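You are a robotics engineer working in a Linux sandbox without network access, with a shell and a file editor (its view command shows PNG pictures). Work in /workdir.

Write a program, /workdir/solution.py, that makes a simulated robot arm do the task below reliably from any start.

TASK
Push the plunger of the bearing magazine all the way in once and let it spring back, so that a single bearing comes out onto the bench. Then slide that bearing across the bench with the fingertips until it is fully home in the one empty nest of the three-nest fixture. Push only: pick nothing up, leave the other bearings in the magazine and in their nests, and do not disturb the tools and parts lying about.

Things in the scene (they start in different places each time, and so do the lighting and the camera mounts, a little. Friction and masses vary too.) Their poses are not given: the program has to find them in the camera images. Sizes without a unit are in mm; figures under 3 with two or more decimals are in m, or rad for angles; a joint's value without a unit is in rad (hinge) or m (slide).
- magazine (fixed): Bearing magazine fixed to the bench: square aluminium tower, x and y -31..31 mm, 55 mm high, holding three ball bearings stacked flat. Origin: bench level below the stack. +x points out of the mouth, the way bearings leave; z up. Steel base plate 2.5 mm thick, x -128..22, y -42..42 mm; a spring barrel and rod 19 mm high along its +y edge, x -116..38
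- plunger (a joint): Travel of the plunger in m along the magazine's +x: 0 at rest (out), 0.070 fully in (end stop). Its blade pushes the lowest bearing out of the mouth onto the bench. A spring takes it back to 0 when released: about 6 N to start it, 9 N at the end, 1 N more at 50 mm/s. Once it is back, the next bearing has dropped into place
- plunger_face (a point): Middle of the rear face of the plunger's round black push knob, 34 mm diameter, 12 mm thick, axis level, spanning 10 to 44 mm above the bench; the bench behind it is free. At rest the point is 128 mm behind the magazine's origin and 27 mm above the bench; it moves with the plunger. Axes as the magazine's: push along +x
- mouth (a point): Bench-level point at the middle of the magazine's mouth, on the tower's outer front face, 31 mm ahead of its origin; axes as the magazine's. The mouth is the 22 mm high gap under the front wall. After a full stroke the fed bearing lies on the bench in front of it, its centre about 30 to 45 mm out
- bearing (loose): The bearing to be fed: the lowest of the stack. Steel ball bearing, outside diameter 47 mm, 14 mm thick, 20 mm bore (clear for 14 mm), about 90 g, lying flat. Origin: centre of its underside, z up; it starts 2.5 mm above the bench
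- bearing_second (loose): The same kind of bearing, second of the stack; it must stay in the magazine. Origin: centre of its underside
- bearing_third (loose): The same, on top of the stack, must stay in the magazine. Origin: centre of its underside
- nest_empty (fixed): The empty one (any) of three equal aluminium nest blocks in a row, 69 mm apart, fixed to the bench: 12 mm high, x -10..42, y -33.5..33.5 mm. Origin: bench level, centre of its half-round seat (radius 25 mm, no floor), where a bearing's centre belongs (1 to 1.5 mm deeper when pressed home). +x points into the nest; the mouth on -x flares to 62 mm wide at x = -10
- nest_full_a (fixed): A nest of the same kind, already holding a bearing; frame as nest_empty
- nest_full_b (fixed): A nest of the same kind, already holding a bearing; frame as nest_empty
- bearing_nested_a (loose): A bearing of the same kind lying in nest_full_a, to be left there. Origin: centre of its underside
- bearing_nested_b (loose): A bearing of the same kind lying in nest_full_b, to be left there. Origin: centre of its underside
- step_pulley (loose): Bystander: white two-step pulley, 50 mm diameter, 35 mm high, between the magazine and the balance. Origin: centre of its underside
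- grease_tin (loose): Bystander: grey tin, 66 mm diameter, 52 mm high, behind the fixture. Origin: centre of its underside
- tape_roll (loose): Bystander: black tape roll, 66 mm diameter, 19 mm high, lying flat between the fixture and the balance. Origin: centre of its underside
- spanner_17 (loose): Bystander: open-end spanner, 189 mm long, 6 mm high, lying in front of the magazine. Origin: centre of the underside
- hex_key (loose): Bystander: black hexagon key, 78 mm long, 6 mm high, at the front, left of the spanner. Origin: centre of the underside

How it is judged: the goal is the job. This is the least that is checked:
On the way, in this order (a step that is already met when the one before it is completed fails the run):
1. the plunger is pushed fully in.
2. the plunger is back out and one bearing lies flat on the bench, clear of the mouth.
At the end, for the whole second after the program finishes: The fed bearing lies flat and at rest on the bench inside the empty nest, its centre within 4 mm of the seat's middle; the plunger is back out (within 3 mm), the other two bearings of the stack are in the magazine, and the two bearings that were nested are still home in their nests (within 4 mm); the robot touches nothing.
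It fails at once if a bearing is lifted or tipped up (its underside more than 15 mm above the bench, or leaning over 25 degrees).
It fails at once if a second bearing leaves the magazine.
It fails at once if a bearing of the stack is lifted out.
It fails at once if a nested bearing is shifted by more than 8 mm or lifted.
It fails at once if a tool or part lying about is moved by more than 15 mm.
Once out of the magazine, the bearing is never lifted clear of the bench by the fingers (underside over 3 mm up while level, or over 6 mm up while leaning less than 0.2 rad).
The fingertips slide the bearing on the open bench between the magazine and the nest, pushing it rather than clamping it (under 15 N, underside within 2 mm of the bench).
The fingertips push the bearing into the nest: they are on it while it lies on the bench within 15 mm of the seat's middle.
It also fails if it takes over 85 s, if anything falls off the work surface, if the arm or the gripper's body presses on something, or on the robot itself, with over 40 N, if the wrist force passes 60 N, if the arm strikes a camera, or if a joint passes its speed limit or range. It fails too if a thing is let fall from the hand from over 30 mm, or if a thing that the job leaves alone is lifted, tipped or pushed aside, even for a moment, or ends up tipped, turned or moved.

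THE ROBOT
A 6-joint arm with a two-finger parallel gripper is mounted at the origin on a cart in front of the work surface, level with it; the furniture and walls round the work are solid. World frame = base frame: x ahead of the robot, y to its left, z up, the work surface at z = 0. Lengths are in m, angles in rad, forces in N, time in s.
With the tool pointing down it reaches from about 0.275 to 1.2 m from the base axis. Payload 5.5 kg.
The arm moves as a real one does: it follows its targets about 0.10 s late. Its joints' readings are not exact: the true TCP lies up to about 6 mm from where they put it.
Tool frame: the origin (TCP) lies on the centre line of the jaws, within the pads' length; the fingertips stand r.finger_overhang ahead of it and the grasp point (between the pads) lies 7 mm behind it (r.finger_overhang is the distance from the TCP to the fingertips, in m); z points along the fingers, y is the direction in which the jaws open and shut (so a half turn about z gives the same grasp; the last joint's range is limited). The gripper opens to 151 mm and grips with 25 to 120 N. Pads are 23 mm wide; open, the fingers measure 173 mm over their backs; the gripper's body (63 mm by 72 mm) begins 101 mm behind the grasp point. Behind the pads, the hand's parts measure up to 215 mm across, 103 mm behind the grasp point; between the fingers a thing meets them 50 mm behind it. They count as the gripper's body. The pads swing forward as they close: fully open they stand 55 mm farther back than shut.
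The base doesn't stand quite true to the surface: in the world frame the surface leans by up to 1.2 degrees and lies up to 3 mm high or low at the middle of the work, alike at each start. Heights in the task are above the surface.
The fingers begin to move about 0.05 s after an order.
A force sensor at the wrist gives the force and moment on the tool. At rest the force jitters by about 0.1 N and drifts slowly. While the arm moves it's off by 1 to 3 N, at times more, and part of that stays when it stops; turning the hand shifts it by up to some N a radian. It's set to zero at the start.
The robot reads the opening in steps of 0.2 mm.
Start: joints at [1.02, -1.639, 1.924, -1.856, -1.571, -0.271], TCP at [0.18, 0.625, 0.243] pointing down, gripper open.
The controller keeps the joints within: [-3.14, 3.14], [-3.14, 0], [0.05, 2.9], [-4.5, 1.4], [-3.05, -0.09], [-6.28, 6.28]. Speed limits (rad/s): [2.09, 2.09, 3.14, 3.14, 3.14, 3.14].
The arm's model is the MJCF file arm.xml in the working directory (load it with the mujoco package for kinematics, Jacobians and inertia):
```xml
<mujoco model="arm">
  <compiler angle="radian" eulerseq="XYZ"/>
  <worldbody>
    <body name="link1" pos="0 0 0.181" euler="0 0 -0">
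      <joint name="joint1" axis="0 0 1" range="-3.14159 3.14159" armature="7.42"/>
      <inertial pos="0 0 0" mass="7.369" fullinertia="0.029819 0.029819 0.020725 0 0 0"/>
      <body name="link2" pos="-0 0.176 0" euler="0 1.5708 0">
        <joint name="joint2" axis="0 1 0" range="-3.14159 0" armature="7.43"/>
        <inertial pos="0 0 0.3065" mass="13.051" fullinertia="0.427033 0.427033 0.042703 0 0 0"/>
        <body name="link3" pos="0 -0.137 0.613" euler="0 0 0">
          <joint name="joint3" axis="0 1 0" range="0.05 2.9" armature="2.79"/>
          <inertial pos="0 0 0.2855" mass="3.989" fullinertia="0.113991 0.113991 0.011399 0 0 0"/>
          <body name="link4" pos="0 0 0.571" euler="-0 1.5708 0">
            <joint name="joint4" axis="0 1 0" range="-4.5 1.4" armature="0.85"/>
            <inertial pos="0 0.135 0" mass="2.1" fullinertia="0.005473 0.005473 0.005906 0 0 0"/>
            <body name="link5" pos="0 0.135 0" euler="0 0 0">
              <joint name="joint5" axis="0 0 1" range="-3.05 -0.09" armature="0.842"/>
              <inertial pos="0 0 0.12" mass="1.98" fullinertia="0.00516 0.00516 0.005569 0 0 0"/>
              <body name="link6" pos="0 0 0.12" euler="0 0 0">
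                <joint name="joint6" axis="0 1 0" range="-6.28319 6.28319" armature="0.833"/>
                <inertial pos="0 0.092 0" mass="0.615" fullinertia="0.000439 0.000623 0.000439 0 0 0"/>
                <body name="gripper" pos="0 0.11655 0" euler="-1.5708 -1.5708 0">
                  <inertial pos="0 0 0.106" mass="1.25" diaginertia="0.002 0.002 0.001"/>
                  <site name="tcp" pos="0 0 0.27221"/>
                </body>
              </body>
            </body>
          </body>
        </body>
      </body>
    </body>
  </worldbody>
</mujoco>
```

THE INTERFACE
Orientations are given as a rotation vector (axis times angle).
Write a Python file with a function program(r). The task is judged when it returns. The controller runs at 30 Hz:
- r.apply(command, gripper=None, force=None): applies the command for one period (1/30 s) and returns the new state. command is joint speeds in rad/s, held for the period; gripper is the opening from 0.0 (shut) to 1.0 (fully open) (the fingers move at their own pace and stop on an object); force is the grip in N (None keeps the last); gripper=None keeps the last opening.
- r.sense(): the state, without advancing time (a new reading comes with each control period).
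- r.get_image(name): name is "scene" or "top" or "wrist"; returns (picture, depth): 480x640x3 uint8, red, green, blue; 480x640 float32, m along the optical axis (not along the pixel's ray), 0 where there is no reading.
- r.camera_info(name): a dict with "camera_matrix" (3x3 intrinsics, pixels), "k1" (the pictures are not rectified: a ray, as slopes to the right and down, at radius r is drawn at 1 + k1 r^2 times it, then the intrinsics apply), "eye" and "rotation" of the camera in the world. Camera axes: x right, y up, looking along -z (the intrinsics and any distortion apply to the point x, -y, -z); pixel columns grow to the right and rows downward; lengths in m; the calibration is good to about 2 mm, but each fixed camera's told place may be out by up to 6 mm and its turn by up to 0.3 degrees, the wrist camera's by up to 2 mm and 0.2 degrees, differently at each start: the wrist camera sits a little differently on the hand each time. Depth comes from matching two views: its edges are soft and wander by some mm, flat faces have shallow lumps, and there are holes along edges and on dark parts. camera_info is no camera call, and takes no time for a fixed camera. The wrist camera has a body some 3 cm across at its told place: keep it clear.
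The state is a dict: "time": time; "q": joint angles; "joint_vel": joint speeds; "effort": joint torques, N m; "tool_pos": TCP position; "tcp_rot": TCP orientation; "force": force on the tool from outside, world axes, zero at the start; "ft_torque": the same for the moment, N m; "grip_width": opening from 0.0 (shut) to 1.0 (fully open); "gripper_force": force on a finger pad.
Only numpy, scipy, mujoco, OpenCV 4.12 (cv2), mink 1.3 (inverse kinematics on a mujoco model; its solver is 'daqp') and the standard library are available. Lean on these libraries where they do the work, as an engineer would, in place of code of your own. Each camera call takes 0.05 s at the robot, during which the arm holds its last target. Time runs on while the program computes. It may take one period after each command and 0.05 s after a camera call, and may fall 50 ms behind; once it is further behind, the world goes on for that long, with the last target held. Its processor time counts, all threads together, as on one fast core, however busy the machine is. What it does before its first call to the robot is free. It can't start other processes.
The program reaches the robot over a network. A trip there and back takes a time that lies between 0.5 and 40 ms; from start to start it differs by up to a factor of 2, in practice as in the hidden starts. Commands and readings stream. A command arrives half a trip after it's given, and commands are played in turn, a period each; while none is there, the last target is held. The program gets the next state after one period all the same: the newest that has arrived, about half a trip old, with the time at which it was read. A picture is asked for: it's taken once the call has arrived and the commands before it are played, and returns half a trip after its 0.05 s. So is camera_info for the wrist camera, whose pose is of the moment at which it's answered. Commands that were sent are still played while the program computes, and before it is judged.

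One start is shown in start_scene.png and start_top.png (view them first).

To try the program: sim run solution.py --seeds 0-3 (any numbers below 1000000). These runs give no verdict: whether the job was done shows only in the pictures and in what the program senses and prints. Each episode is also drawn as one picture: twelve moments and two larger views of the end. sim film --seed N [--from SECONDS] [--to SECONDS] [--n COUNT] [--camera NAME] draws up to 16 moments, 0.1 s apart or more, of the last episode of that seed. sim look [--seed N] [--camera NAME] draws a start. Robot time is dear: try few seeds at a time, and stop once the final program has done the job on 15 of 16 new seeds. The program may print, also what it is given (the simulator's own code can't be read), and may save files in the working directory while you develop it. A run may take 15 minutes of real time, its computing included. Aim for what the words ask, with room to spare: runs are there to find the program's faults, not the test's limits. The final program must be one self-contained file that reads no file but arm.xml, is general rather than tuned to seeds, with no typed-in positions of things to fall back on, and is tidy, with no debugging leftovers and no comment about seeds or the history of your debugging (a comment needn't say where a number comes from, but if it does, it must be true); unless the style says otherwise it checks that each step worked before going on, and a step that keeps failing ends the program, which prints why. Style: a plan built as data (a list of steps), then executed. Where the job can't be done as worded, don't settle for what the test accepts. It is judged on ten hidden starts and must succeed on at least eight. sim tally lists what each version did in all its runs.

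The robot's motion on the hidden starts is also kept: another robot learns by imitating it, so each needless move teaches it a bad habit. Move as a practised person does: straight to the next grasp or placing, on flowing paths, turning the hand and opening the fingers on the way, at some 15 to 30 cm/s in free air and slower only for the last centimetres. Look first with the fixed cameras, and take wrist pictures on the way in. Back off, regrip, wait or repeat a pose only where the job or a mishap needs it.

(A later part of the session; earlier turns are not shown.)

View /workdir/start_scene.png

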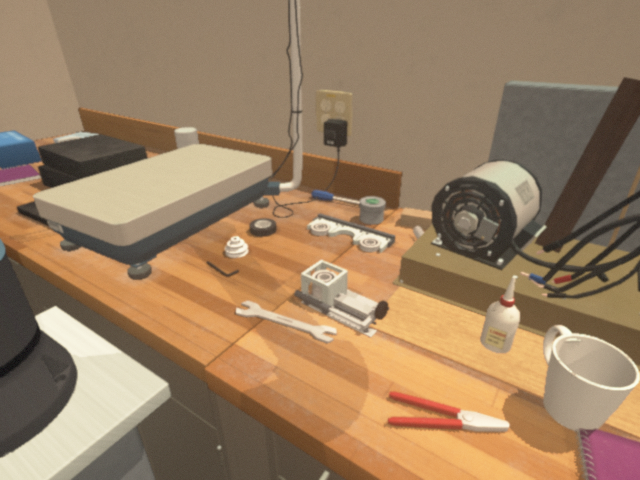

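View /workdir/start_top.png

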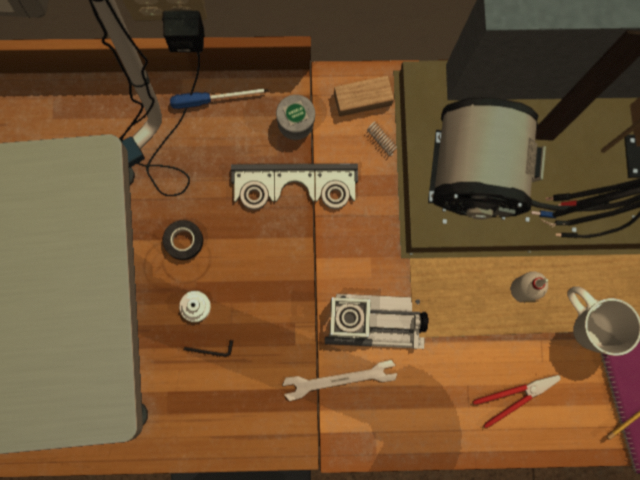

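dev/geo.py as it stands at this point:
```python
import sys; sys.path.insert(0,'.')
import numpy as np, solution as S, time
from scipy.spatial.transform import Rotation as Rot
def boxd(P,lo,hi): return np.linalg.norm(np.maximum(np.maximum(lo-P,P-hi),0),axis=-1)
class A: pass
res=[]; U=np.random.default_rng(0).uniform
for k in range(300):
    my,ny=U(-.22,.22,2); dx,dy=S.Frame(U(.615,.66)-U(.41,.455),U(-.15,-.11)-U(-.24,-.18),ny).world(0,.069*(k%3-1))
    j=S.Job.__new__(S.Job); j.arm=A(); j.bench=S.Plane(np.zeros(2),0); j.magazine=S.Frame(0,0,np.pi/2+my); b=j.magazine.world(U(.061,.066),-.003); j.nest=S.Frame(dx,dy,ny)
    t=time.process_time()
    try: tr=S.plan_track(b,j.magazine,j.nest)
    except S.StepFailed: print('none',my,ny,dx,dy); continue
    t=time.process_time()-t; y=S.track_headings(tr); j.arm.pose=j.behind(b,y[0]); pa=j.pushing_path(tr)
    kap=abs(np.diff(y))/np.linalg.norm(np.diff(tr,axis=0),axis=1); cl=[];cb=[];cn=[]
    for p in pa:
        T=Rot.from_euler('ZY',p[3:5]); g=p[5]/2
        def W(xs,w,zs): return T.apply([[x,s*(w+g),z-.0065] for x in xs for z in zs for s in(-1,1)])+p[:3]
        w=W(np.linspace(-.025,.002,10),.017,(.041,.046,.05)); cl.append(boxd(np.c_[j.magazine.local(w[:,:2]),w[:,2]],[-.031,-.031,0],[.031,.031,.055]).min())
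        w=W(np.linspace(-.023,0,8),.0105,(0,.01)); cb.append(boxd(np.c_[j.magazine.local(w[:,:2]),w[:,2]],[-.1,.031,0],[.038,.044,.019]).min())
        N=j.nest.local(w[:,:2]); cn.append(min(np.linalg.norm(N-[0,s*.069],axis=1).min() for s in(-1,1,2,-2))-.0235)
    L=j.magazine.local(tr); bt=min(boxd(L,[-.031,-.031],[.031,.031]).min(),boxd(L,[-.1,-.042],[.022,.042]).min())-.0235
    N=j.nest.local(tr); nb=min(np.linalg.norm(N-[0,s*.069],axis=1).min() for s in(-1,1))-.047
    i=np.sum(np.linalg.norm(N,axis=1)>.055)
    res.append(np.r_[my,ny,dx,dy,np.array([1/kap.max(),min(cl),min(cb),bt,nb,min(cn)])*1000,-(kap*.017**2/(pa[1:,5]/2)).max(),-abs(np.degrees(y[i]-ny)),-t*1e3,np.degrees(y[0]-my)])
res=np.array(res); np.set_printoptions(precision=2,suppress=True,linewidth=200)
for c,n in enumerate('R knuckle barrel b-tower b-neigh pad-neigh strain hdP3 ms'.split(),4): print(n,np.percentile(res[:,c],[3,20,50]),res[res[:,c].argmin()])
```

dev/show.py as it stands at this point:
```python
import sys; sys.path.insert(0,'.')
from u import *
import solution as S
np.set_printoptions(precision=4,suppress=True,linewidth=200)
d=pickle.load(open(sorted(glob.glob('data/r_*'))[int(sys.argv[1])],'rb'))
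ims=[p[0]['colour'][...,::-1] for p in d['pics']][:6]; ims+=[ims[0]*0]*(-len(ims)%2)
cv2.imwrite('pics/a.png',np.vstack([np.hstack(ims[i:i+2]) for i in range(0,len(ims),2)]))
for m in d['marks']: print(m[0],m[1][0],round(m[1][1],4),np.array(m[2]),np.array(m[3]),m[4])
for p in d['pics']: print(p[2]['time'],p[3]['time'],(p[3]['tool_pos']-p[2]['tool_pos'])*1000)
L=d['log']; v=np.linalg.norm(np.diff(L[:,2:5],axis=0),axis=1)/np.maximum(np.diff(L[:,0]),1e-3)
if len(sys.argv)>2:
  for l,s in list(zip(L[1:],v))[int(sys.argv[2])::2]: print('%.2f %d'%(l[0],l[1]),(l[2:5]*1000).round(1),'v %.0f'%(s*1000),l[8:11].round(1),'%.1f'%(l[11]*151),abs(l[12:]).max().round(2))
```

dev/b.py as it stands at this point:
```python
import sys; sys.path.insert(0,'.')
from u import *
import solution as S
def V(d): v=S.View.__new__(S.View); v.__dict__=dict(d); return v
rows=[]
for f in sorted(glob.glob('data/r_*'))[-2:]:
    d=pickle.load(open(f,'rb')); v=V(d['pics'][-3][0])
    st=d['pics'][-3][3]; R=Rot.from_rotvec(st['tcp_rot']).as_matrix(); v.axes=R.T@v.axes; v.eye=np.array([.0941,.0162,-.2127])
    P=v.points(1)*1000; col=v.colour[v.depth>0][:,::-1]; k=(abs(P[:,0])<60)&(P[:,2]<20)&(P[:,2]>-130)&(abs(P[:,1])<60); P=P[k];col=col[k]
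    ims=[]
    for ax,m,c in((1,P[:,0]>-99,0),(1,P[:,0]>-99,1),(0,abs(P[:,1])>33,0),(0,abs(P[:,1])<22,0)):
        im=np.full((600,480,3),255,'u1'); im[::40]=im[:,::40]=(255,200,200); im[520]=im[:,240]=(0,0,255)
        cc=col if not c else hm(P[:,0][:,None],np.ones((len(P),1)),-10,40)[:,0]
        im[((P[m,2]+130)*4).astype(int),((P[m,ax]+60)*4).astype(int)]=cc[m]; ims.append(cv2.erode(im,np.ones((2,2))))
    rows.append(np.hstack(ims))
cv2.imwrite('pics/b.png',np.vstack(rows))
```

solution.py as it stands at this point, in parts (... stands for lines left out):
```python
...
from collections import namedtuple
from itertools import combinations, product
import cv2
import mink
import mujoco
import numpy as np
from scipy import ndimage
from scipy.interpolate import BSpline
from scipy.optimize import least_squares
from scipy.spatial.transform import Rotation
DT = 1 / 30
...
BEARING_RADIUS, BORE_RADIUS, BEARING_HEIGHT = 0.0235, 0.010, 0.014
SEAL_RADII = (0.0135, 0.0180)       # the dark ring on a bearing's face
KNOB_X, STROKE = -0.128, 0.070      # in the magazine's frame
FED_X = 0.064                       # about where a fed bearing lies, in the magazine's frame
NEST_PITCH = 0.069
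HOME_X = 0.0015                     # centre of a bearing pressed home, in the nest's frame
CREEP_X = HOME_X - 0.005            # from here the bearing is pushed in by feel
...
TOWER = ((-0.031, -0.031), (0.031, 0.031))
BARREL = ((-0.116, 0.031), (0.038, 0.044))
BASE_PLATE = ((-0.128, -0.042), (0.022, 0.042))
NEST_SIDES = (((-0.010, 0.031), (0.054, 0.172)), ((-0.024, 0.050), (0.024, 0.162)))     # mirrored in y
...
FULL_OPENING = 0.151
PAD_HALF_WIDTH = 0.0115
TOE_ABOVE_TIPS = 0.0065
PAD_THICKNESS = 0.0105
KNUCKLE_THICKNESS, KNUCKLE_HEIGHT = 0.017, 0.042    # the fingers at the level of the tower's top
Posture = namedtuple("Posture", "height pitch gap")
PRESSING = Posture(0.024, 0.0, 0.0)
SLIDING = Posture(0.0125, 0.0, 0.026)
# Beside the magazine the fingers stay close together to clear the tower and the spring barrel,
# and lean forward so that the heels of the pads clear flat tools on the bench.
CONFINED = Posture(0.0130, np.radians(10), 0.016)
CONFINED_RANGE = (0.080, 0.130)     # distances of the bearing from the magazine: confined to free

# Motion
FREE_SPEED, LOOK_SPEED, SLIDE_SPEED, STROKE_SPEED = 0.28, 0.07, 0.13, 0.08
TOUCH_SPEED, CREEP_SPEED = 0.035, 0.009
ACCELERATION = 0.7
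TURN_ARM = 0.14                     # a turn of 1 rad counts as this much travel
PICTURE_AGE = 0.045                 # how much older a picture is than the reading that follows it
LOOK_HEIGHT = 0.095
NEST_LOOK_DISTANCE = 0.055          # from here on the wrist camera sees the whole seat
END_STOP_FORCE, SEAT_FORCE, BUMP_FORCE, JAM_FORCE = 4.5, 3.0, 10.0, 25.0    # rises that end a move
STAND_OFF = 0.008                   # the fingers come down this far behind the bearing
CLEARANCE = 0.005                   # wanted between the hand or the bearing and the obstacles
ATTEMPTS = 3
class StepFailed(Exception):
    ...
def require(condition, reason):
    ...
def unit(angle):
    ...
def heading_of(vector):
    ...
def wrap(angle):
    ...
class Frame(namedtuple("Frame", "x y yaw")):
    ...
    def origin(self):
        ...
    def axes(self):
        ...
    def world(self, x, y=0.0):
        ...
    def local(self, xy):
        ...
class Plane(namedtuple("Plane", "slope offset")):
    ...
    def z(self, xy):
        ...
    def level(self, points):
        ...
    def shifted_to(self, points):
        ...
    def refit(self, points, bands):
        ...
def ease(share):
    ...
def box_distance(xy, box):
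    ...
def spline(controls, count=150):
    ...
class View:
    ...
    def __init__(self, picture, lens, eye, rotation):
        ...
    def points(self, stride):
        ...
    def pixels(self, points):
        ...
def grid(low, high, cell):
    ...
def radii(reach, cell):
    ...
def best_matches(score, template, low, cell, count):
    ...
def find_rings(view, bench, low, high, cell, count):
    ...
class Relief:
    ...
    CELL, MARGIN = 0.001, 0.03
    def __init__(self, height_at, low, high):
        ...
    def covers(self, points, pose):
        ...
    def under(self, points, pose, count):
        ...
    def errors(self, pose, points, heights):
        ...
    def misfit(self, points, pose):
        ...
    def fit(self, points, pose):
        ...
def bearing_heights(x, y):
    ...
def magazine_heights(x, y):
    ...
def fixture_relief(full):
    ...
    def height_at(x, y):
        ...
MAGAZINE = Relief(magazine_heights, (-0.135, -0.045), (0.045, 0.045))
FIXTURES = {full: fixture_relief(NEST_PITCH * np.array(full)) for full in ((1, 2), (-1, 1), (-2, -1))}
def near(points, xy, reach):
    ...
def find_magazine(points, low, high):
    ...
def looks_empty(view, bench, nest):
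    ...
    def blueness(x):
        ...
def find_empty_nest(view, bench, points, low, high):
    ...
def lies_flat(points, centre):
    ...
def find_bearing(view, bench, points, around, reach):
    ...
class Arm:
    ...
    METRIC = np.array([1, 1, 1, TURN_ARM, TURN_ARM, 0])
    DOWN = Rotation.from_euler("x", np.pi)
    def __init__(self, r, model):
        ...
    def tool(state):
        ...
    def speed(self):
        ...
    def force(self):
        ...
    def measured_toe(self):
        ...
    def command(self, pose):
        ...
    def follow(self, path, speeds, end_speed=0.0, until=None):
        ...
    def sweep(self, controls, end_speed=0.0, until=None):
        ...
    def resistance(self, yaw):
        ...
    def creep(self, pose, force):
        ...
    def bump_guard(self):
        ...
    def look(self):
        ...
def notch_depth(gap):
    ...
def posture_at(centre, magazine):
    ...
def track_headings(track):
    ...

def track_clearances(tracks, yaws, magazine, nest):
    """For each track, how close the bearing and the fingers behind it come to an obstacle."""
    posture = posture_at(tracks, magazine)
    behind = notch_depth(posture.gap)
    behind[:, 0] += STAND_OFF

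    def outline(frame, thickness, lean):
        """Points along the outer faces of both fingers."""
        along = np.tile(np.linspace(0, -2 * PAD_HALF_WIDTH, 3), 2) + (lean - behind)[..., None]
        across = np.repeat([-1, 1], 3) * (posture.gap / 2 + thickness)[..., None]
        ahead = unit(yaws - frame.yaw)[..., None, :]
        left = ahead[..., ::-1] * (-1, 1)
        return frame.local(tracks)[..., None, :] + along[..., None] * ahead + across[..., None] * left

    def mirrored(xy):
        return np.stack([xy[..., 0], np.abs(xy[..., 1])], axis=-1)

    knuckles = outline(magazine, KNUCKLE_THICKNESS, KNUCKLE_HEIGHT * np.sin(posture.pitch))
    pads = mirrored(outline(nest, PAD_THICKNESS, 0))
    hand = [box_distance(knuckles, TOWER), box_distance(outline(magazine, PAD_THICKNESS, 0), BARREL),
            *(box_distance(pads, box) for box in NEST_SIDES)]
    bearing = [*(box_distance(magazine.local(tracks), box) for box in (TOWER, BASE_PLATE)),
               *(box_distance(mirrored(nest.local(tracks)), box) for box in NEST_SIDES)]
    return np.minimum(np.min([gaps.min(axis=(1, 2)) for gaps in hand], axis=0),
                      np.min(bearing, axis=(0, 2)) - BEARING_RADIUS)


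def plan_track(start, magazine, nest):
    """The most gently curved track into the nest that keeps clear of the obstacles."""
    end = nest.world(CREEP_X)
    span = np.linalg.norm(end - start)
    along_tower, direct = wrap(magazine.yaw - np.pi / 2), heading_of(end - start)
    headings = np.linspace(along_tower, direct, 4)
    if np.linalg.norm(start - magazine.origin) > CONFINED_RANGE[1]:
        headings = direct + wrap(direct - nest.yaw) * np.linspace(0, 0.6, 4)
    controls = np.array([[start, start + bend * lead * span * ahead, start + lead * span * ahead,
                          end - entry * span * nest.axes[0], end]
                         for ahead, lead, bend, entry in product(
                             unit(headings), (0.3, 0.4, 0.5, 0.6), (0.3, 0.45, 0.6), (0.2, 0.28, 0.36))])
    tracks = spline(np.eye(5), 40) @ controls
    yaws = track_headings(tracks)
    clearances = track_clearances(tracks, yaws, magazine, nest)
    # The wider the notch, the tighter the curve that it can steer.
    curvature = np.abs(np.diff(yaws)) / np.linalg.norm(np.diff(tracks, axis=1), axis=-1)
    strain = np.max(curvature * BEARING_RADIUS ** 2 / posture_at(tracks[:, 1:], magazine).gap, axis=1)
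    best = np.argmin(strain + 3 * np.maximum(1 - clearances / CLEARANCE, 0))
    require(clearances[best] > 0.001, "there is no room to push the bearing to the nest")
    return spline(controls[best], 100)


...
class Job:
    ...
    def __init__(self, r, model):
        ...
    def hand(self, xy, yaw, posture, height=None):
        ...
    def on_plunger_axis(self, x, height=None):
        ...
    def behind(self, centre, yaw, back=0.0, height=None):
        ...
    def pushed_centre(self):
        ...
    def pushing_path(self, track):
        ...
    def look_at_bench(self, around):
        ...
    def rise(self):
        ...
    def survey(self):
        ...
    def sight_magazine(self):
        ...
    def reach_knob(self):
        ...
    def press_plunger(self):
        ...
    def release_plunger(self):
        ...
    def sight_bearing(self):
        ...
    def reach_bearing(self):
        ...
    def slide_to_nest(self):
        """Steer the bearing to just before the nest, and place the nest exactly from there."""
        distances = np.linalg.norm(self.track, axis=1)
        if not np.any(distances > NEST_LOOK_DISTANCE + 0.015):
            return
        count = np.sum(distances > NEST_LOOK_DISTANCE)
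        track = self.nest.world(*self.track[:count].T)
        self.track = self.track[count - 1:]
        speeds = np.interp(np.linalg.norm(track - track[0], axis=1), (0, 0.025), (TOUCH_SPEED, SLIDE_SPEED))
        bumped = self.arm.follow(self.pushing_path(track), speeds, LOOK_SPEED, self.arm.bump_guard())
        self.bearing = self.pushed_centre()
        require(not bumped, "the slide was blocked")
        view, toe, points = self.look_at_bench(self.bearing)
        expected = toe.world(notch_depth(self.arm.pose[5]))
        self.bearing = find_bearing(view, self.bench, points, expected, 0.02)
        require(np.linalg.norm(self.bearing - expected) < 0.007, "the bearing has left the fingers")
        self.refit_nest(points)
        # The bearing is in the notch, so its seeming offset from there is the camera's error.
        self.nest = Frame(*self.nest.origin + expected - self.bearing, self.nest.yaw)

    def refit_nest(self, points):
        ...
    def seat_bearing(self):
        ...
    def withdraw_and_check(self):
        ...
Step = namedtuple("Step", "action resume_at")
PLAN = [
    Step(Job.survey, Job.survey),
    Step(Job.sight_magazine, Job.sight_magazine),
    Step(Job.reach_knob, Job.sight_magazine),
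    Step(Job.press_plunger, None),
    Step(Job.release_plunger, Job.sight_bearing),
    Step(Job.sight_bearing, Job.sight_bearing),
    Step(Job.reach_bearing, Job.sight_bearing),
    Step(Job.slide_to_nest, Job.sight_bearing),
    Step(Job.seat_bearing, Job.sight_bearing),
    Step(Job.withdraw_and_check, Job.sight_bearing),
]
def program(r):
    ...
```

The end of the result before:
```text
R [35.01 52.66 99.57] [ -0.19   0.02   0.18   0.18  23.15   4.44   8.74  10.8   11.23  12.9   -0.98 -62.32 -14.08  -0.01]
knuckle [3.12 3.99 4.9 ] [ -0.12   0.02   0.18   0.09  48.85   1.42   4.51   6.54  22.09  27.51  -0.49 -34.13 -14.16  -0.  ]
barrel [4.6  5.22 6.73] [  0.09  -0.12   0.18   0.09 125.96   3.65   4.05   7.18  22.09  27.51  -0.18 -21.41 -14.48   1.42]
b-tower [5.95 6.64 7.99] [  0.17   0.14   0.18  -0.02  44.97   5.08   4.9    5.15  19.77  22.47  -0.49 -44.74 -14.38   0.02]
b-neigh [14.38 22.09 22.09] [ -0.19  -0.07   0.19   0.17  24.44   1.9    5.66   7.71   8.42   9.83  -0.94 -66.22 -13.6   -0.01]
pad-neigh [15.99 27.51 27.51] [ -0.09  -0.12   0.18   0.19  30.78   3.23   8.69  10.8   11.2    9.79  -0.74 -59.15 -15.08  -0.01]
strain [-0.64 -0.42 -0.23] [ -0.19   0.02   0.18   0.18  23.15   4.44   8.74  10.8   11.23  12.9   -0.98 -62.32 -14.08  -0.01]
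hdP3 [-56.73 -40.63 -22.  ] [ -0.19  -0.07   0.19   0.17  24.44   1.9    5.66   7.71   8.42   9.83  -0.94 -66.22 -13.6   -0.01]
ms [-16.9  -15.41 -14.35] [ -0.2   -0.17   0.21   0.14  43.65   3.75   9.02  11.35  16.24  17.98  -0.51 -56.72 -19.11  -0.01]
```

```bash
cd /workdir; python - <<'E'
s=open('solution.py').read()
def rep(a,b):
    global s
    assert s.count(a)==1,a
    s=s.replace(a,b)
rep("def outline(frame, thickness, lean):","def outline(frame, thickness, lean=0.0, count=3):")
rep("np.tile(np.linspace(0, -2 * PAD_HALF_WIDTH, 3), 2)","np.tile(np.linspace(0.002, -0.025, count), 2)")
rep("np.repeat([-1, 1], 3)","np.repeat([-1, 1], count)")
rep("np.sin(posture.pitch))","np.sin(posture.pitch), 6)")
s=s.replace("PAD_THICKNESS, 0)","PAD_THICKNESS)")
rep('"""Points along the outer faces of both fingers."""','"""Points along the outer faces of both fingers, from just ahead of the toe to the heel."""')
open('solution.py','w').write(s)
E
OMP_NUM_THREADS=1 python dev/geo.py;  cat solution.py dev/tail.py > dev/run.py; sim run dev/run.py --seeds 100,6,15
```

```text
R [32.48 51.31 98.06] [ -0.19   0.02   0.18   0.18  23.15   4.44   8.74  10.8   11.23  12.9   -0.98 -62.32 -16.45  -0.01]
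knuckle [2.81 4.19 5.08] [ -0.12   0.02   0.18   0.09  62.42   0.89   4.47   6.54  22.09  27.51  -0.37 -31.53 -11.4   -0.  ]
barrel [4.56 5.2  6.68] [  0.13  -0.07   0.18   0.1  132.75   3.57   3.75   6.94  22.09  27.51  -0.17 -20.08 -17.71   1.49]
b-tower [6.09 6.71 8.04] [  0.17   0.14   0.18  -0.02  44.97   5.08   4.9    5.15  19.77  22.47  -0.49 -44.74 -12.15   0.02]
b-neigh [14.31 22.09 22.09] [ -0.19  -0.07   0.19   0.17  24.44   1.9    5.66   7.71   8.42   9.83  -0.94 -66.22 -15.49  -0.01]
pad-neigh [15.97 26.85 27.51] [ -0.09  -0.12   0.18   0.19  30.78   3.23   8.69  10.8   11.2    9.79  -0.74 -59.15 -13.23  -0.01]
strain [-0.68 -0.43 -0.24] [ -0.19   0.02   0.18   0.18  23.15   4.44   8.74  10.8   11.23  12.9   -0.98 -62.32 -16.45  -0.01]
hdP3 [-58.32 -42.63 -22.64] [ -0.19  -0.07   0.19   0.17  24.44   1.9    5.66   7.71   8.42   9.83  -0.94 -66.22 -15.49  -0.01]
ms [-22.18 -18.32 -16.17] [  0.22  -0.21   0.22   0.12 158.25   4.81   5.37   8.69  22.09  27.51  -0.14 -18.08 -27.9    1.52]
seed 100: ran (17.34 s, 0.19 s of it while the program computed)
  peaks (forces smoothed over 0.04 s; joint_speed as a share of its limit): {'wrist_N': 18.68, 'joint_speed': 0.61}
  printed:
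    press_plunger      t=6.9 Fmax 17.6 travel 70.3 F [ -0.4 -14.7  -9.6]
    release_plunger    t=7.8 Fmax 20.3 
    sight_bearing      t=9.2 Fmax 4.0 b_mag [65.3 -2.1] b_nest [-175.  -66.] dyaw -17
    slide_to_nest      t=12.5 Fmax 3.0 notch err [-0.8 -0.1] nest shift [ 4.  -0.5 17.7]
    seat_bearing       t=15.2 Fmax 6.0 b_nest [2.8 0. ]
    Done: the bearing is seated, measured 1.2 mm from home.
    withdraw_and_check t=16.0 Fmax 8.1 b_nest [2.5 0.7]
seed 6: ran (17.14 s, 0.16 s of it while the program computed)
  peaks (forces smoothed over 0.04 s; joint_speed as a share of its limit): {'wrist_N': 19.04, 'joint_speed': 0.6}
  printed:
    press_plunger      t=6.8 Fmax 18.0 travel 69.3 F [  1.7 -14.5 -10.5]
    release_plunger    t=7.7 Fmax 20.8 
    sight_bearing      t=9.0 Fmax 3.2 b_mag [63.7 -3. ] b_nest [-210. -136.] dyaw 3
    slide_to_nest      t=12.9 Fmax 3.7 notch err [0.6 0.6] nest shift [  4.   -3.4 -10.2]
    seat_bearing       t=15.0 Fmax 3.7 b_nest [ 3. -0.]
    Done: the bearing is seated, measured 1.3 mm from home.
    withdraw_and_check t=15.8 Fmax 5.4 b_nest [2.8 0.4]
seed 15: ran (15.4 s, 0.22 s of it while the program computed)
  peaks (forces smoothed over 0.04 s; joint_speed as a share of its limit): {'wrist_N': 15.26, 'joint_speed': 0.61}
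  printed:
    press_plunger      t=6.7 Fmax 14.9 travel 69.2 F [ -3.4 -14.   -3.4]
    release_plunger    t=7.7 Fmax 16.8 
    sight_bearing      t=9.0 Fmax 5.8 b_mag [66.  -5.5] b_nest [-195.   87.] dyaw -9
    slide_to_nest      t=11.6 Fmax 2.4 notch err [2.  1.3] nest shift [ 5.3 -0.9  4.2]
    seat_bearing       t=13.2 Fmax 5.2 b_nest [ 2.1 -0. ]
    Done: the bearing is seated, measured 0.8 mm from home.
    withdraw_and_check t=14.1 Fmax 7.0 b_nest [2.1 0.5]
seed 6 drawn, picture: /workdir/pics/film_35_6.png
seed 15 drawn, picture: /workdir/pics/film_35_15.png
seed 100 drawn, picture: /workdir/pics/film_35_100.png
3 run
```

```bash
cd /workdir; cat > dev/geo2.py <<'E'
exec(open('dev/geo.py').read().replace("    L=j.magazine.local(tr);","    if min(cl)<.0025: print(np.round([my,ny,dx,dy,j.magazine.local(b)[0]],3),round(min(cl)*1e3,1),'planner',S.track_clearances(tr[None],y[None],j.magazine,j.nest)*1e3,'at',j.magazine.local(tr[np.argmin(cl)]).round(3),np.degrees(y[np.argmin(cl)]-my).round(),'R',round(1e3/kap.max()))\n    L=j.magazine.local(tr);"))
E
OMP_NUM_THREADS=1 python dev/geo2.py
```

```text
[-0.191 -0.069  0.186  0.166  0.062] 1.9 planner [2.02477753] at [ 0.064 -0.068] 8.0 R 24
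[-0.117  0.016  0.178  0.09   0.061] 0.9 planner [1.15206246] at [ 0.064 -0.068] 8.0 R 62
[-0.193  0.08   0.205  0.128  0.062] 2.3 planner [2.40925072] at [ 0.063 -0.069] 5.0 R 38
[-0.066 -0.151  0.196  0.165  0.062] 2.5 planner [2.86568123] at [ 0.064 -0.07 ] 6.0 R 32
R [32.48 51.31 98.06] [ -0.19   0.02   0.18   0.18  23.15   4.44   8.74  10.8   11.23  12.9   -0.98 -62.32 -15.75  -0.01]
knuckle [2.81 4.19 5.08] [ -0.12   0.02   0.18   0.09  62.42   0.89   4.47   6.54  22.09  27.51  -0.37 -31.53 -15.55  -0.  ]
barrel [4.56 5.2  6.68] [  0.13  -0.07   0.18   0.1  132.75   3.57   3.75   6.94  22.09  27.51  -0.17 -20.08 -15.27   1.49]
b-tower [6.09 6.71 8.04] [  0.17   0.14   0.18  -0.02  44.97   5.08   4.9    5.15  19.77  22.47  -0.49 -44.74 -16.37   0.02]
b-neigh [14.31 22.09 22.09] [ -0.19  -0.07   0.19   0.17  24.44   1.9    5.66   7.71   8.42   9.83  -0.94 -66.22 -17.95  -0.01]
pad-neigh [15.97 26.85 27.51] [ -0.09  -0.12   0.18   0.19  30.78   3.23   8.69  10.8   11.2    9.79  -0.74 -59.15 -15.55  -0.01]
strain [-0.68 -0.43 -0.24] [ -0.19   0.02   0.18   0.18  23.15   4.44   8.74  10.8   11.23  12.9   -0.98 -62.32 -15.75  -0.01]
hdP3 [-58.32 -42.63 -22.64] [ -0.19  -0.07   0.19   0.17  24.44   1.9    5.66   7.71   8.42   9.83  -0.94 -66.22 -17.95  -0.01]
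ms [-19.24 -17.25 -15.87] [   0.03   -0.09    0.19    0.06 1183.75    5.39    6.96    7.82   22.09   27.52   -0.02   -2.41  -19.85   -1.04]
```

```bash
cd /workdir; sed -i 's/CONFINED_RANGE = (0.080, 0.130)/CONFINED_RANGE = (0.092, 0.132)/; s/(0.3, 0.4, 0.5, 0.6), (0.3, 0.45, 0.6)/(0.3, 0.42, 0.54, 0.66), (0.35, 0.5, 0.65)/; s/clearances\[best\] > 0.001/clearances[best] > 0/' solution.py; OMP_NUM_THREADS=1 python dev/geo2.py
```

```text
R [34.44 51.86 96.91] [ -0.19  -0.07   0.19   0.17  16.75   4.27   5.68   7.71   9.65   7.18  -1.34 -60.8  -13.72  -0.01]
knuckle [4.49 4.89 5.27] [ -0.12   0.02   0.18   0.09  34.44   3.64   4.53   6.54  22.09  26.67  -0.67 -41.36 -17.64  -0.  ]
barrel [4.64 5.24 6.72] [  0.04   0.14   0.22   0.02  95.62   5.01   4.51   6.16  22.09  27.51  -0.23 -24.25 -19.2    0.01]
b-tower [6.05 6.67 7.97] [ -0.01   0.02   0.2   -0.03  67.65   4.87  13.65   5.79  22.09  27.51  -0.33 -34.78 -15.5   -8.29]
b-neigh [12.87 22.09 22.09] [ -0.19  -0.07   0.19   0.17  16.75   4.27   5.68   7.71   9.65   7.18  -1.34 -60.8  -13.72  -0.01]
pad-neigh [14.14 26.59 27.51] [ -0.19  -0.07   0.19   0.17  16.75   4.27   5.68   7.71   9.65   7.18  -1.34 -60.8  -13.72  -0.01]
strain [-0.65 -0.44 -0.24] [ -0.19  -0.07   0.19   0.17  16.75   4.27   5.68   7.71   9.65   7.18  -1.34 -60.8  -13.72  -0.01]
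hdP3 [-60.1  -41.39 -22.87] [ -0.1   -0.08   0.19   0.16  37.18   5.03   7.94  10.11  10.45  11.46  -0.6  -65.92 -14.5   -0.01]
ms [-23.45 -19.75 -17.78] [ -0.05  -0.2    0.19   0.05 320.32   4.86   4.92   6.69  22.09  27.52  -0.07  -8.58 -26.43  -0.23]
```

```bash
cd /workdir; python - <<'E'
s=open('solution.py').read()
s=s.replace('''        speeds = np.interp(np.linalg.norm(track - track[0], axis=1), (0, 0.025), (TOUCH_SPEED, SLIDE_SPEED))
''','''        moved = np.linalg.norm(track - track[0], axis=1)
        speeds = np.interp(moved, (0, 0.025), (TOUCH_SPEED, SLIDE_SPEED))
''')
open('solution.py','w').write(s)
E
awk 'length>106' solution.py; for n in $(grep -oE '\b[A-Z_]{4,}\b' solution.py | sort | uniq -c | awk '$1==1{print $2}'); do echo once $n; done; cat solution.py dev/fault.py dev/tail.py > dev/fault_run.py; sim run dev/fault_run.py --seeds 10 | grep -v peaks;  sim run solution.py --seeds 200-207 | grep -v drawn
```

```text
                             unit(headings), (0.3, 0.42, 0.54, 0.66), (0.35, 0.5, 0.65), (0.2, 0.28, 0.36))])
once TM_CCORR
once TM_SQDIFF
seed 10: ran (20.84 s, 0.27 s of it while the program computed)
  printed:
    press_plunger      t=7.0 Fmax 20.9 travel 70.4 F [  0.8 -16.6 -12.6]
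    release_plunger    t=8.0 Fmax 23.6 
    sight_bearing      t=9.3 Fmax 3.8 b_mag [79.  -1.6] b_nest [-172.  -55.] dyaw -2
    slide_to_nest      t=11.7 Fmax 3.5 notch err [  9.7 -16.9] nest shift [0. 0. 0.]
    slide_to_nest failed: the bearing has left the fingers.
    sight_bearing      t=12.9 Fmax 1.7 b_mag [ 115. -129.] b_nest [-49. -24.] dyaw -3
    slide_to_nest      t=14.0 Fmax 1.1 notch err [13.1 -4. ] nest shift [0. 0. 0.]
    seat_bearing       t=15.8 Fmax 2.5 b_nest [-3.5 -0. ]
    withdraw_and_check t=16.7 Fmax 2.3 b_nest [-5.5  1.4]
    withdraw_and_check failed: the bearing lies 7.1 mm from home.
    sight_bearing      t=16.9 Fmax 1.3 b_mag [ 143.1 -172.2] b_nest [-5.  2.] dyaw -3
    slide_to_nest      t=17.8 Fmax 0.9 notch err [14.   0.2] nest shift [0. 0. 0.]
    seat_bearing       t=18.7 Fmax 4.0 b_nest [2.6 0.7]
    Done: the bearing is seated, measured 1.2 mm from home.
    withdraw_and_check t=19.5 Fmax 5.0 b_nest [1.9 1.2]
seed 10 drawn, picture: /workdir/pics/film_36_10.png
1 run
seed 200: ran (14.77 s, 0.15 s of it while the program computed)
  peaks (forces smoothed over 0.04 s; joint_speed as a share of its limit): {'wrist_N': 19.67, 'joint_speed': 0.61}
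  printed:
    Done: the bearing is seated, measured 1.2 mm from home.
seed 201: ran (17.42 s, 0.16 s of it while the program computed)
  peaks (forces smoothed over 0.04 s; joint_speed as a share of its limit): {'wrist_N': 22.41, 'joint_speed': 0.59}
  printed:
    Done: the bearing is seated, measured 1.1 mm from home.
seed 202: ran (15.24 s, 0.15 s of it while the program computed)
  peaks (forces smoothed over 0.04 s; joint_speed as a share of its limit): {'wrist_N': 20.92, 'joint_speed': 0.59}
  printed:
    Done: the bearing is seated, measured 1.2 mm from home.
seed 203: ran (15.06 s, 0.13 s of it while the program computed)
  peaks (forces smoothed over 0.04 s; joint_speed as a share of its limit): {'wrist_N': 20.87, 'joint_speed': 0.6}
  printed:
    Done: the bearing is seated, measured 1.0 mm from home.
seed 204: ran (16.42 s, 0.17 s of it while the program computed)
  peaks (forces smoothed over 0.04 s; joint_speed as a share of its limit): {'wrist_N': 21.48, 'joint_speed': 0.61}
  printed:
    Done: the bearing is seated, measured 1.2 mm from home.
seed 205: ran (14.57 s, 0.15 s of it while the program computed)
  peaks (forces smoothed over 0.04 s; joint_speed as a share of its limit): {'wrist_N': 19.45, 'joint_speed': 0.6}
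  printed:
    Done: the bearing is seated, measured 0.6 mm from home.
seed 206: ran (14.66 s, 0.14 s of it while the program computed)
  peaks (forces smoothed over 0.04 s; joint_speed as a share of its limit): {'wrist_N': 20.7, 'joint_speed': 0.6}
  printed:
    Done: the bearing is seated, measured 0.6 mm from home.
seed 207: ran (15.47 s, 0.12 s of it while the program computed)
  peaks (forces smoothed over 0.04 s; joint_speed as a share of its limit): {'wrist_N': 22.99, 'joint_speed': 0.6}
  printed:
    Done: the bearing is seated, measured 0.7 mm from home.
8 run
```

```bash
cd /workdir; python - <<'E'
import ast
s=open('solution.py').read()
t=s.replace("(0.35, 0.5, 0.65), (0.2, 0.28, 0.36))])","(0.35, 0.5, 0.65),\n                             (0.2, 0.28, 0.36))])")
assert ast.dump(ast.parse(s))==ast.dump(ast.parse(t)); open('solution.py','w').write(t)
E
sim run solution.py --seeds 208-215 | grep -v drawn; python - <<'E'
import cv2,glob,numpy as np
ims=[cv2.imread(glob.glob('pics/film_*_%d.png'%s)[0]) for s in range(200,216)]
w=[cv2.resize(i[675:,:600],(480,360)) for i in ims]
cv2.imwrite('pics/a.png',np.vstack([np.hstack(w[k:k+4]) for k in range(0,16,4)]))
d=[cv2.resize(np.hstack([i[70:190,60:240],i[520:640,960:1140]]),None,fx=1.33,fy=1.33) for i in ims]
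cv2.imwrite('pics/b.png',np.vstack([np.hstack(d[k:k+4]) for k in range(0,16,4)]))
E
sim tally | tail -20
```

View /workdir/pics/a.png

View /workdir/pics/b.png

```text
seed 208: ran (15.25 s, 0.16 s of it while the program computed)
  peaks (forces smoothed over 0.04 s; joint_speed as a share of its limit): {'wrist_N': 20.3, 'joint_speed': 0.6}
  printed:
    Done: the bearing is seated, measured 0.8 mm from home.
seed 209: ran (17.14 s, 0.12 s of it while the program computed)
  peaks (forces smoothed over 0.04 s; joint_speed as a share of its limit): {'wrist_N': 22.65, 'joint_speed': 0.61}
  printed:
    Done: the bearing is seated, measured 1.1 mm from home.
seed 210: ran (14.91 s, 0.09 s of it while the program computed)
  peaks (forces smoothed over 0.04 s; joint_speed as a share of its limit): {'wrist_N': 22.18, 'joint_speed': 0.6}
  printed:
    Done: the bearing is seated, measured 1.2 mm from home.
seed 211: ran (14.82 s, 0.13 s of it while the program computed)
  peaks (forces smoothed over 0.04 s; joint_speed as a share of its limit): {'wrist_N': 20.38, 'joint_speed': 0.6}
  printed:
    Done: the bearing is seated, measured 0.7 mm from home.
seed 212: ran (15.79 s, 0.1 s of it while the program computed)
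  peaks (forces smoothed over 0.04 s; joint_speed as a share of its limit): {'wrist_N': 21.67, 'joint_speed': 0.59}
  printed:
    Done: the bearing is seated, measured 1.5 mm from home.
seed 213: ran (16.55 s, 0.12 s of it while the program computed)
  peaks (forces smoothed over 0.04 s; joint_speed as a share of its limit): {'wrist_N': 19.38, 'joint_speed': 0.6}
  printed:
    Done: the bearing is seated, measured 0.8 mm from home.
seed 214: ran (15.13 s, 0.15 s of it while the program computed)
  peaks (forces smoothed over 0.04 s; joint_speed as a share of its limit): {'wrist_N': 22.64, 'joint_speed': 0.59}
  printed:
    Done: the bearing is seated, measured 0.9 mm from home.
seed 215: ran (15.32 s, 0.12 s of it while the program computed)
  peaks (forces smoothed over 0.04 s; joint_speed as a share of its limit): {'wrist_N': 23.75, 'joint_speed': 0.58}
  printed:
    Done: the bearing is seated, measured 0.8 mm from home.
8 run
versions 1-2: 4 runs
version 3, dev/run.py: 1 runs, on seeds 2; peak wrist force 18 N, highest fall 2 mm, largest shift of a thing to be left alone 0 mm
version 4, dev/run.py: 2 runs, on seeds 2-3; peak wrist force 24 N, highest fall 2 mm, largest shift of a thing to be left alone 0 mm
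version 5, dev/run.py: 4 runs, on seeds 3-6; peak wrist force 24 N, highest fall 2 mm, largest shift of a thing to be left alone 0 mm
version 6, dev/run.py: 4 runs, on seeds 4,6-8; peak wrist force 21 N, highest fall 2 mm, largest shift of a thing to be left alone 0 mm
version 7, dev/run.py: 6 runs, on seeds 10-15; peak wrist force 24 N, highest fall 2 mm, largest shift of a thing to be left alone 0 mm
version 8, dev/fault_run.py: 2 runs, on seeds 10-11; peak wrist force 22 N, highest fall 2 mm, largest shift of a thing to be left alone 0 mm
version 9, solution.py: 8 runs, on seeds 100-107; peak wrist force 26 N, highest fall 2 mm, largest shift of a thing to be left alone 0 mm
version 10, dev/run.py: 1 runs, on seeds 100; peak wrist force 66 N, highest fall 1 mm, largest shift of a thing to be left alone 0 mm
version 11, dev/run.py: 3 runs, on seeds 6,15,100; peak wrist force 19 N, highest fall 2 mm, largest shift of a thing to be left alone 0 mm
version 12, dev/fault_run.py: 1 runs, on seeds 10; peak wrist force 22 N, highest fall 2 mm, largest shift of a thing to be left alone 0 mm
version 13, solution.py: 8 runs, on seeds 200-207; peak wrist force 23 N, highest fall 2 mm, largest shift of a thing to be left alone 0 mm
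version 14, solution.py as it stands: 8 runs, on seeds 208-215; peak wrist force 24 N, highest fall 1 mm, largest shift of a thing to be left alone 0 mm
```

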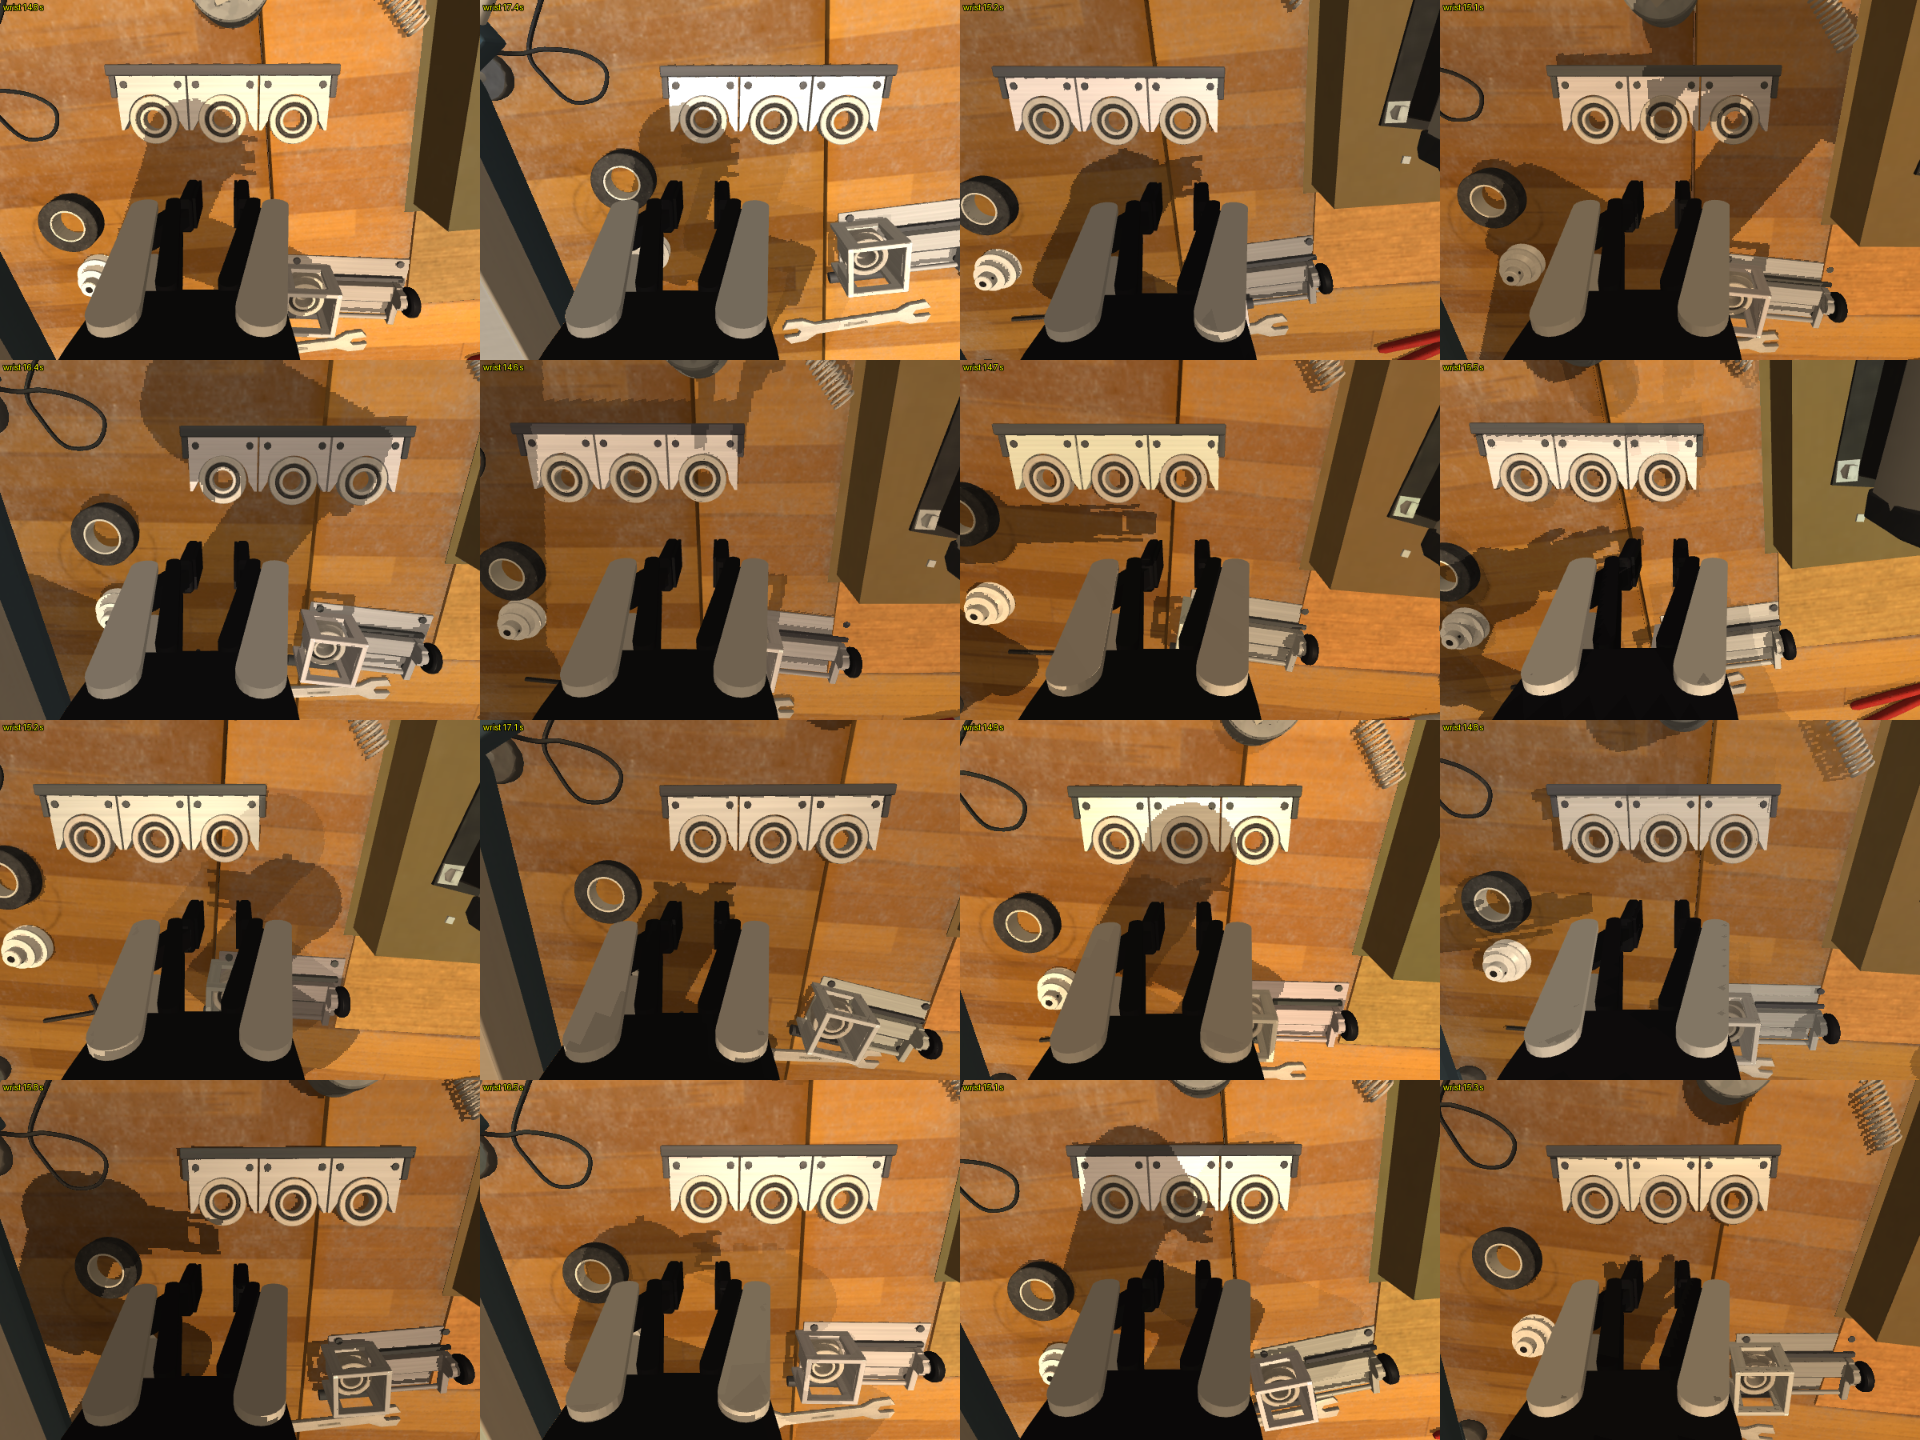

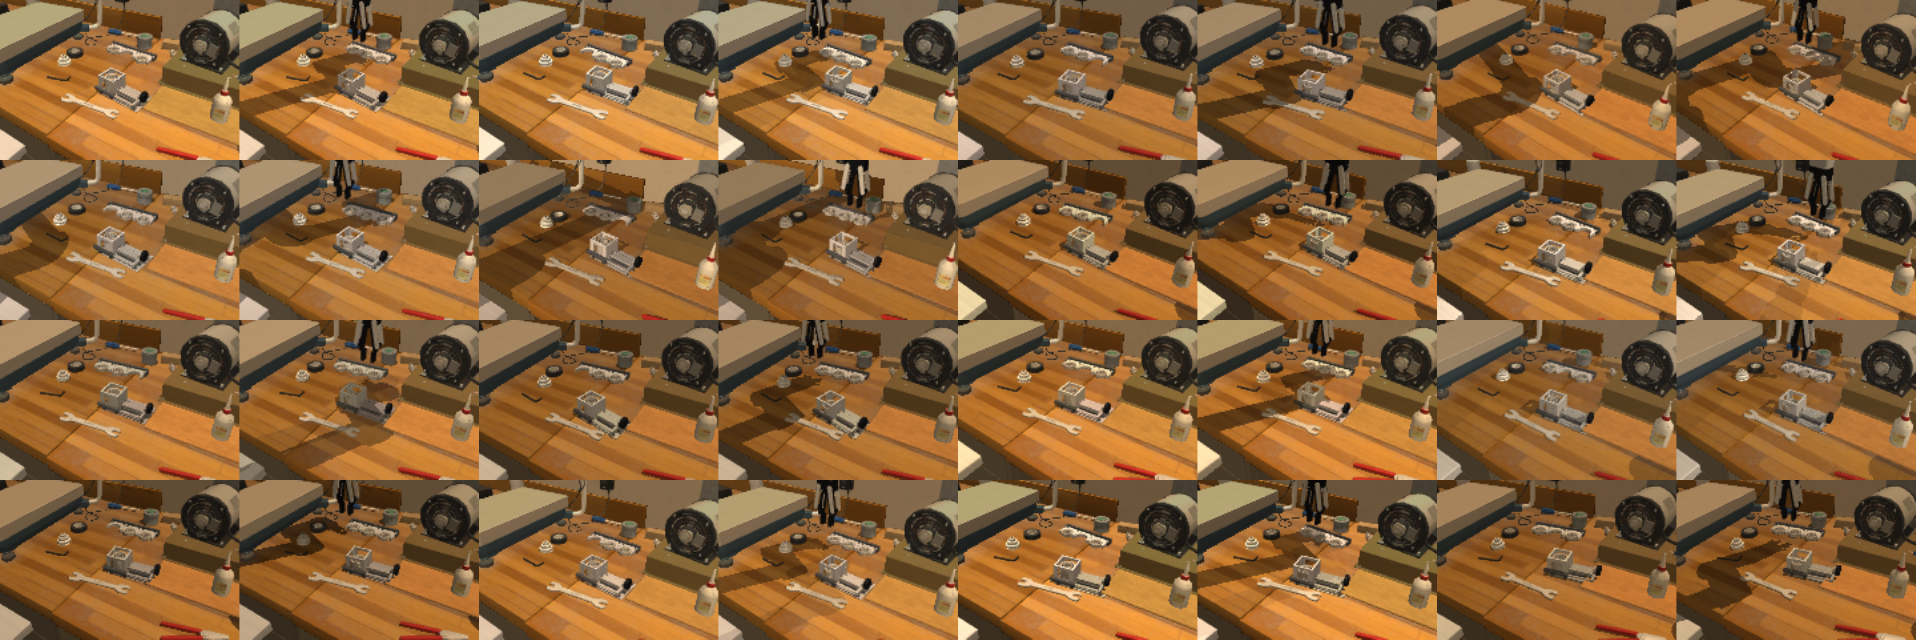

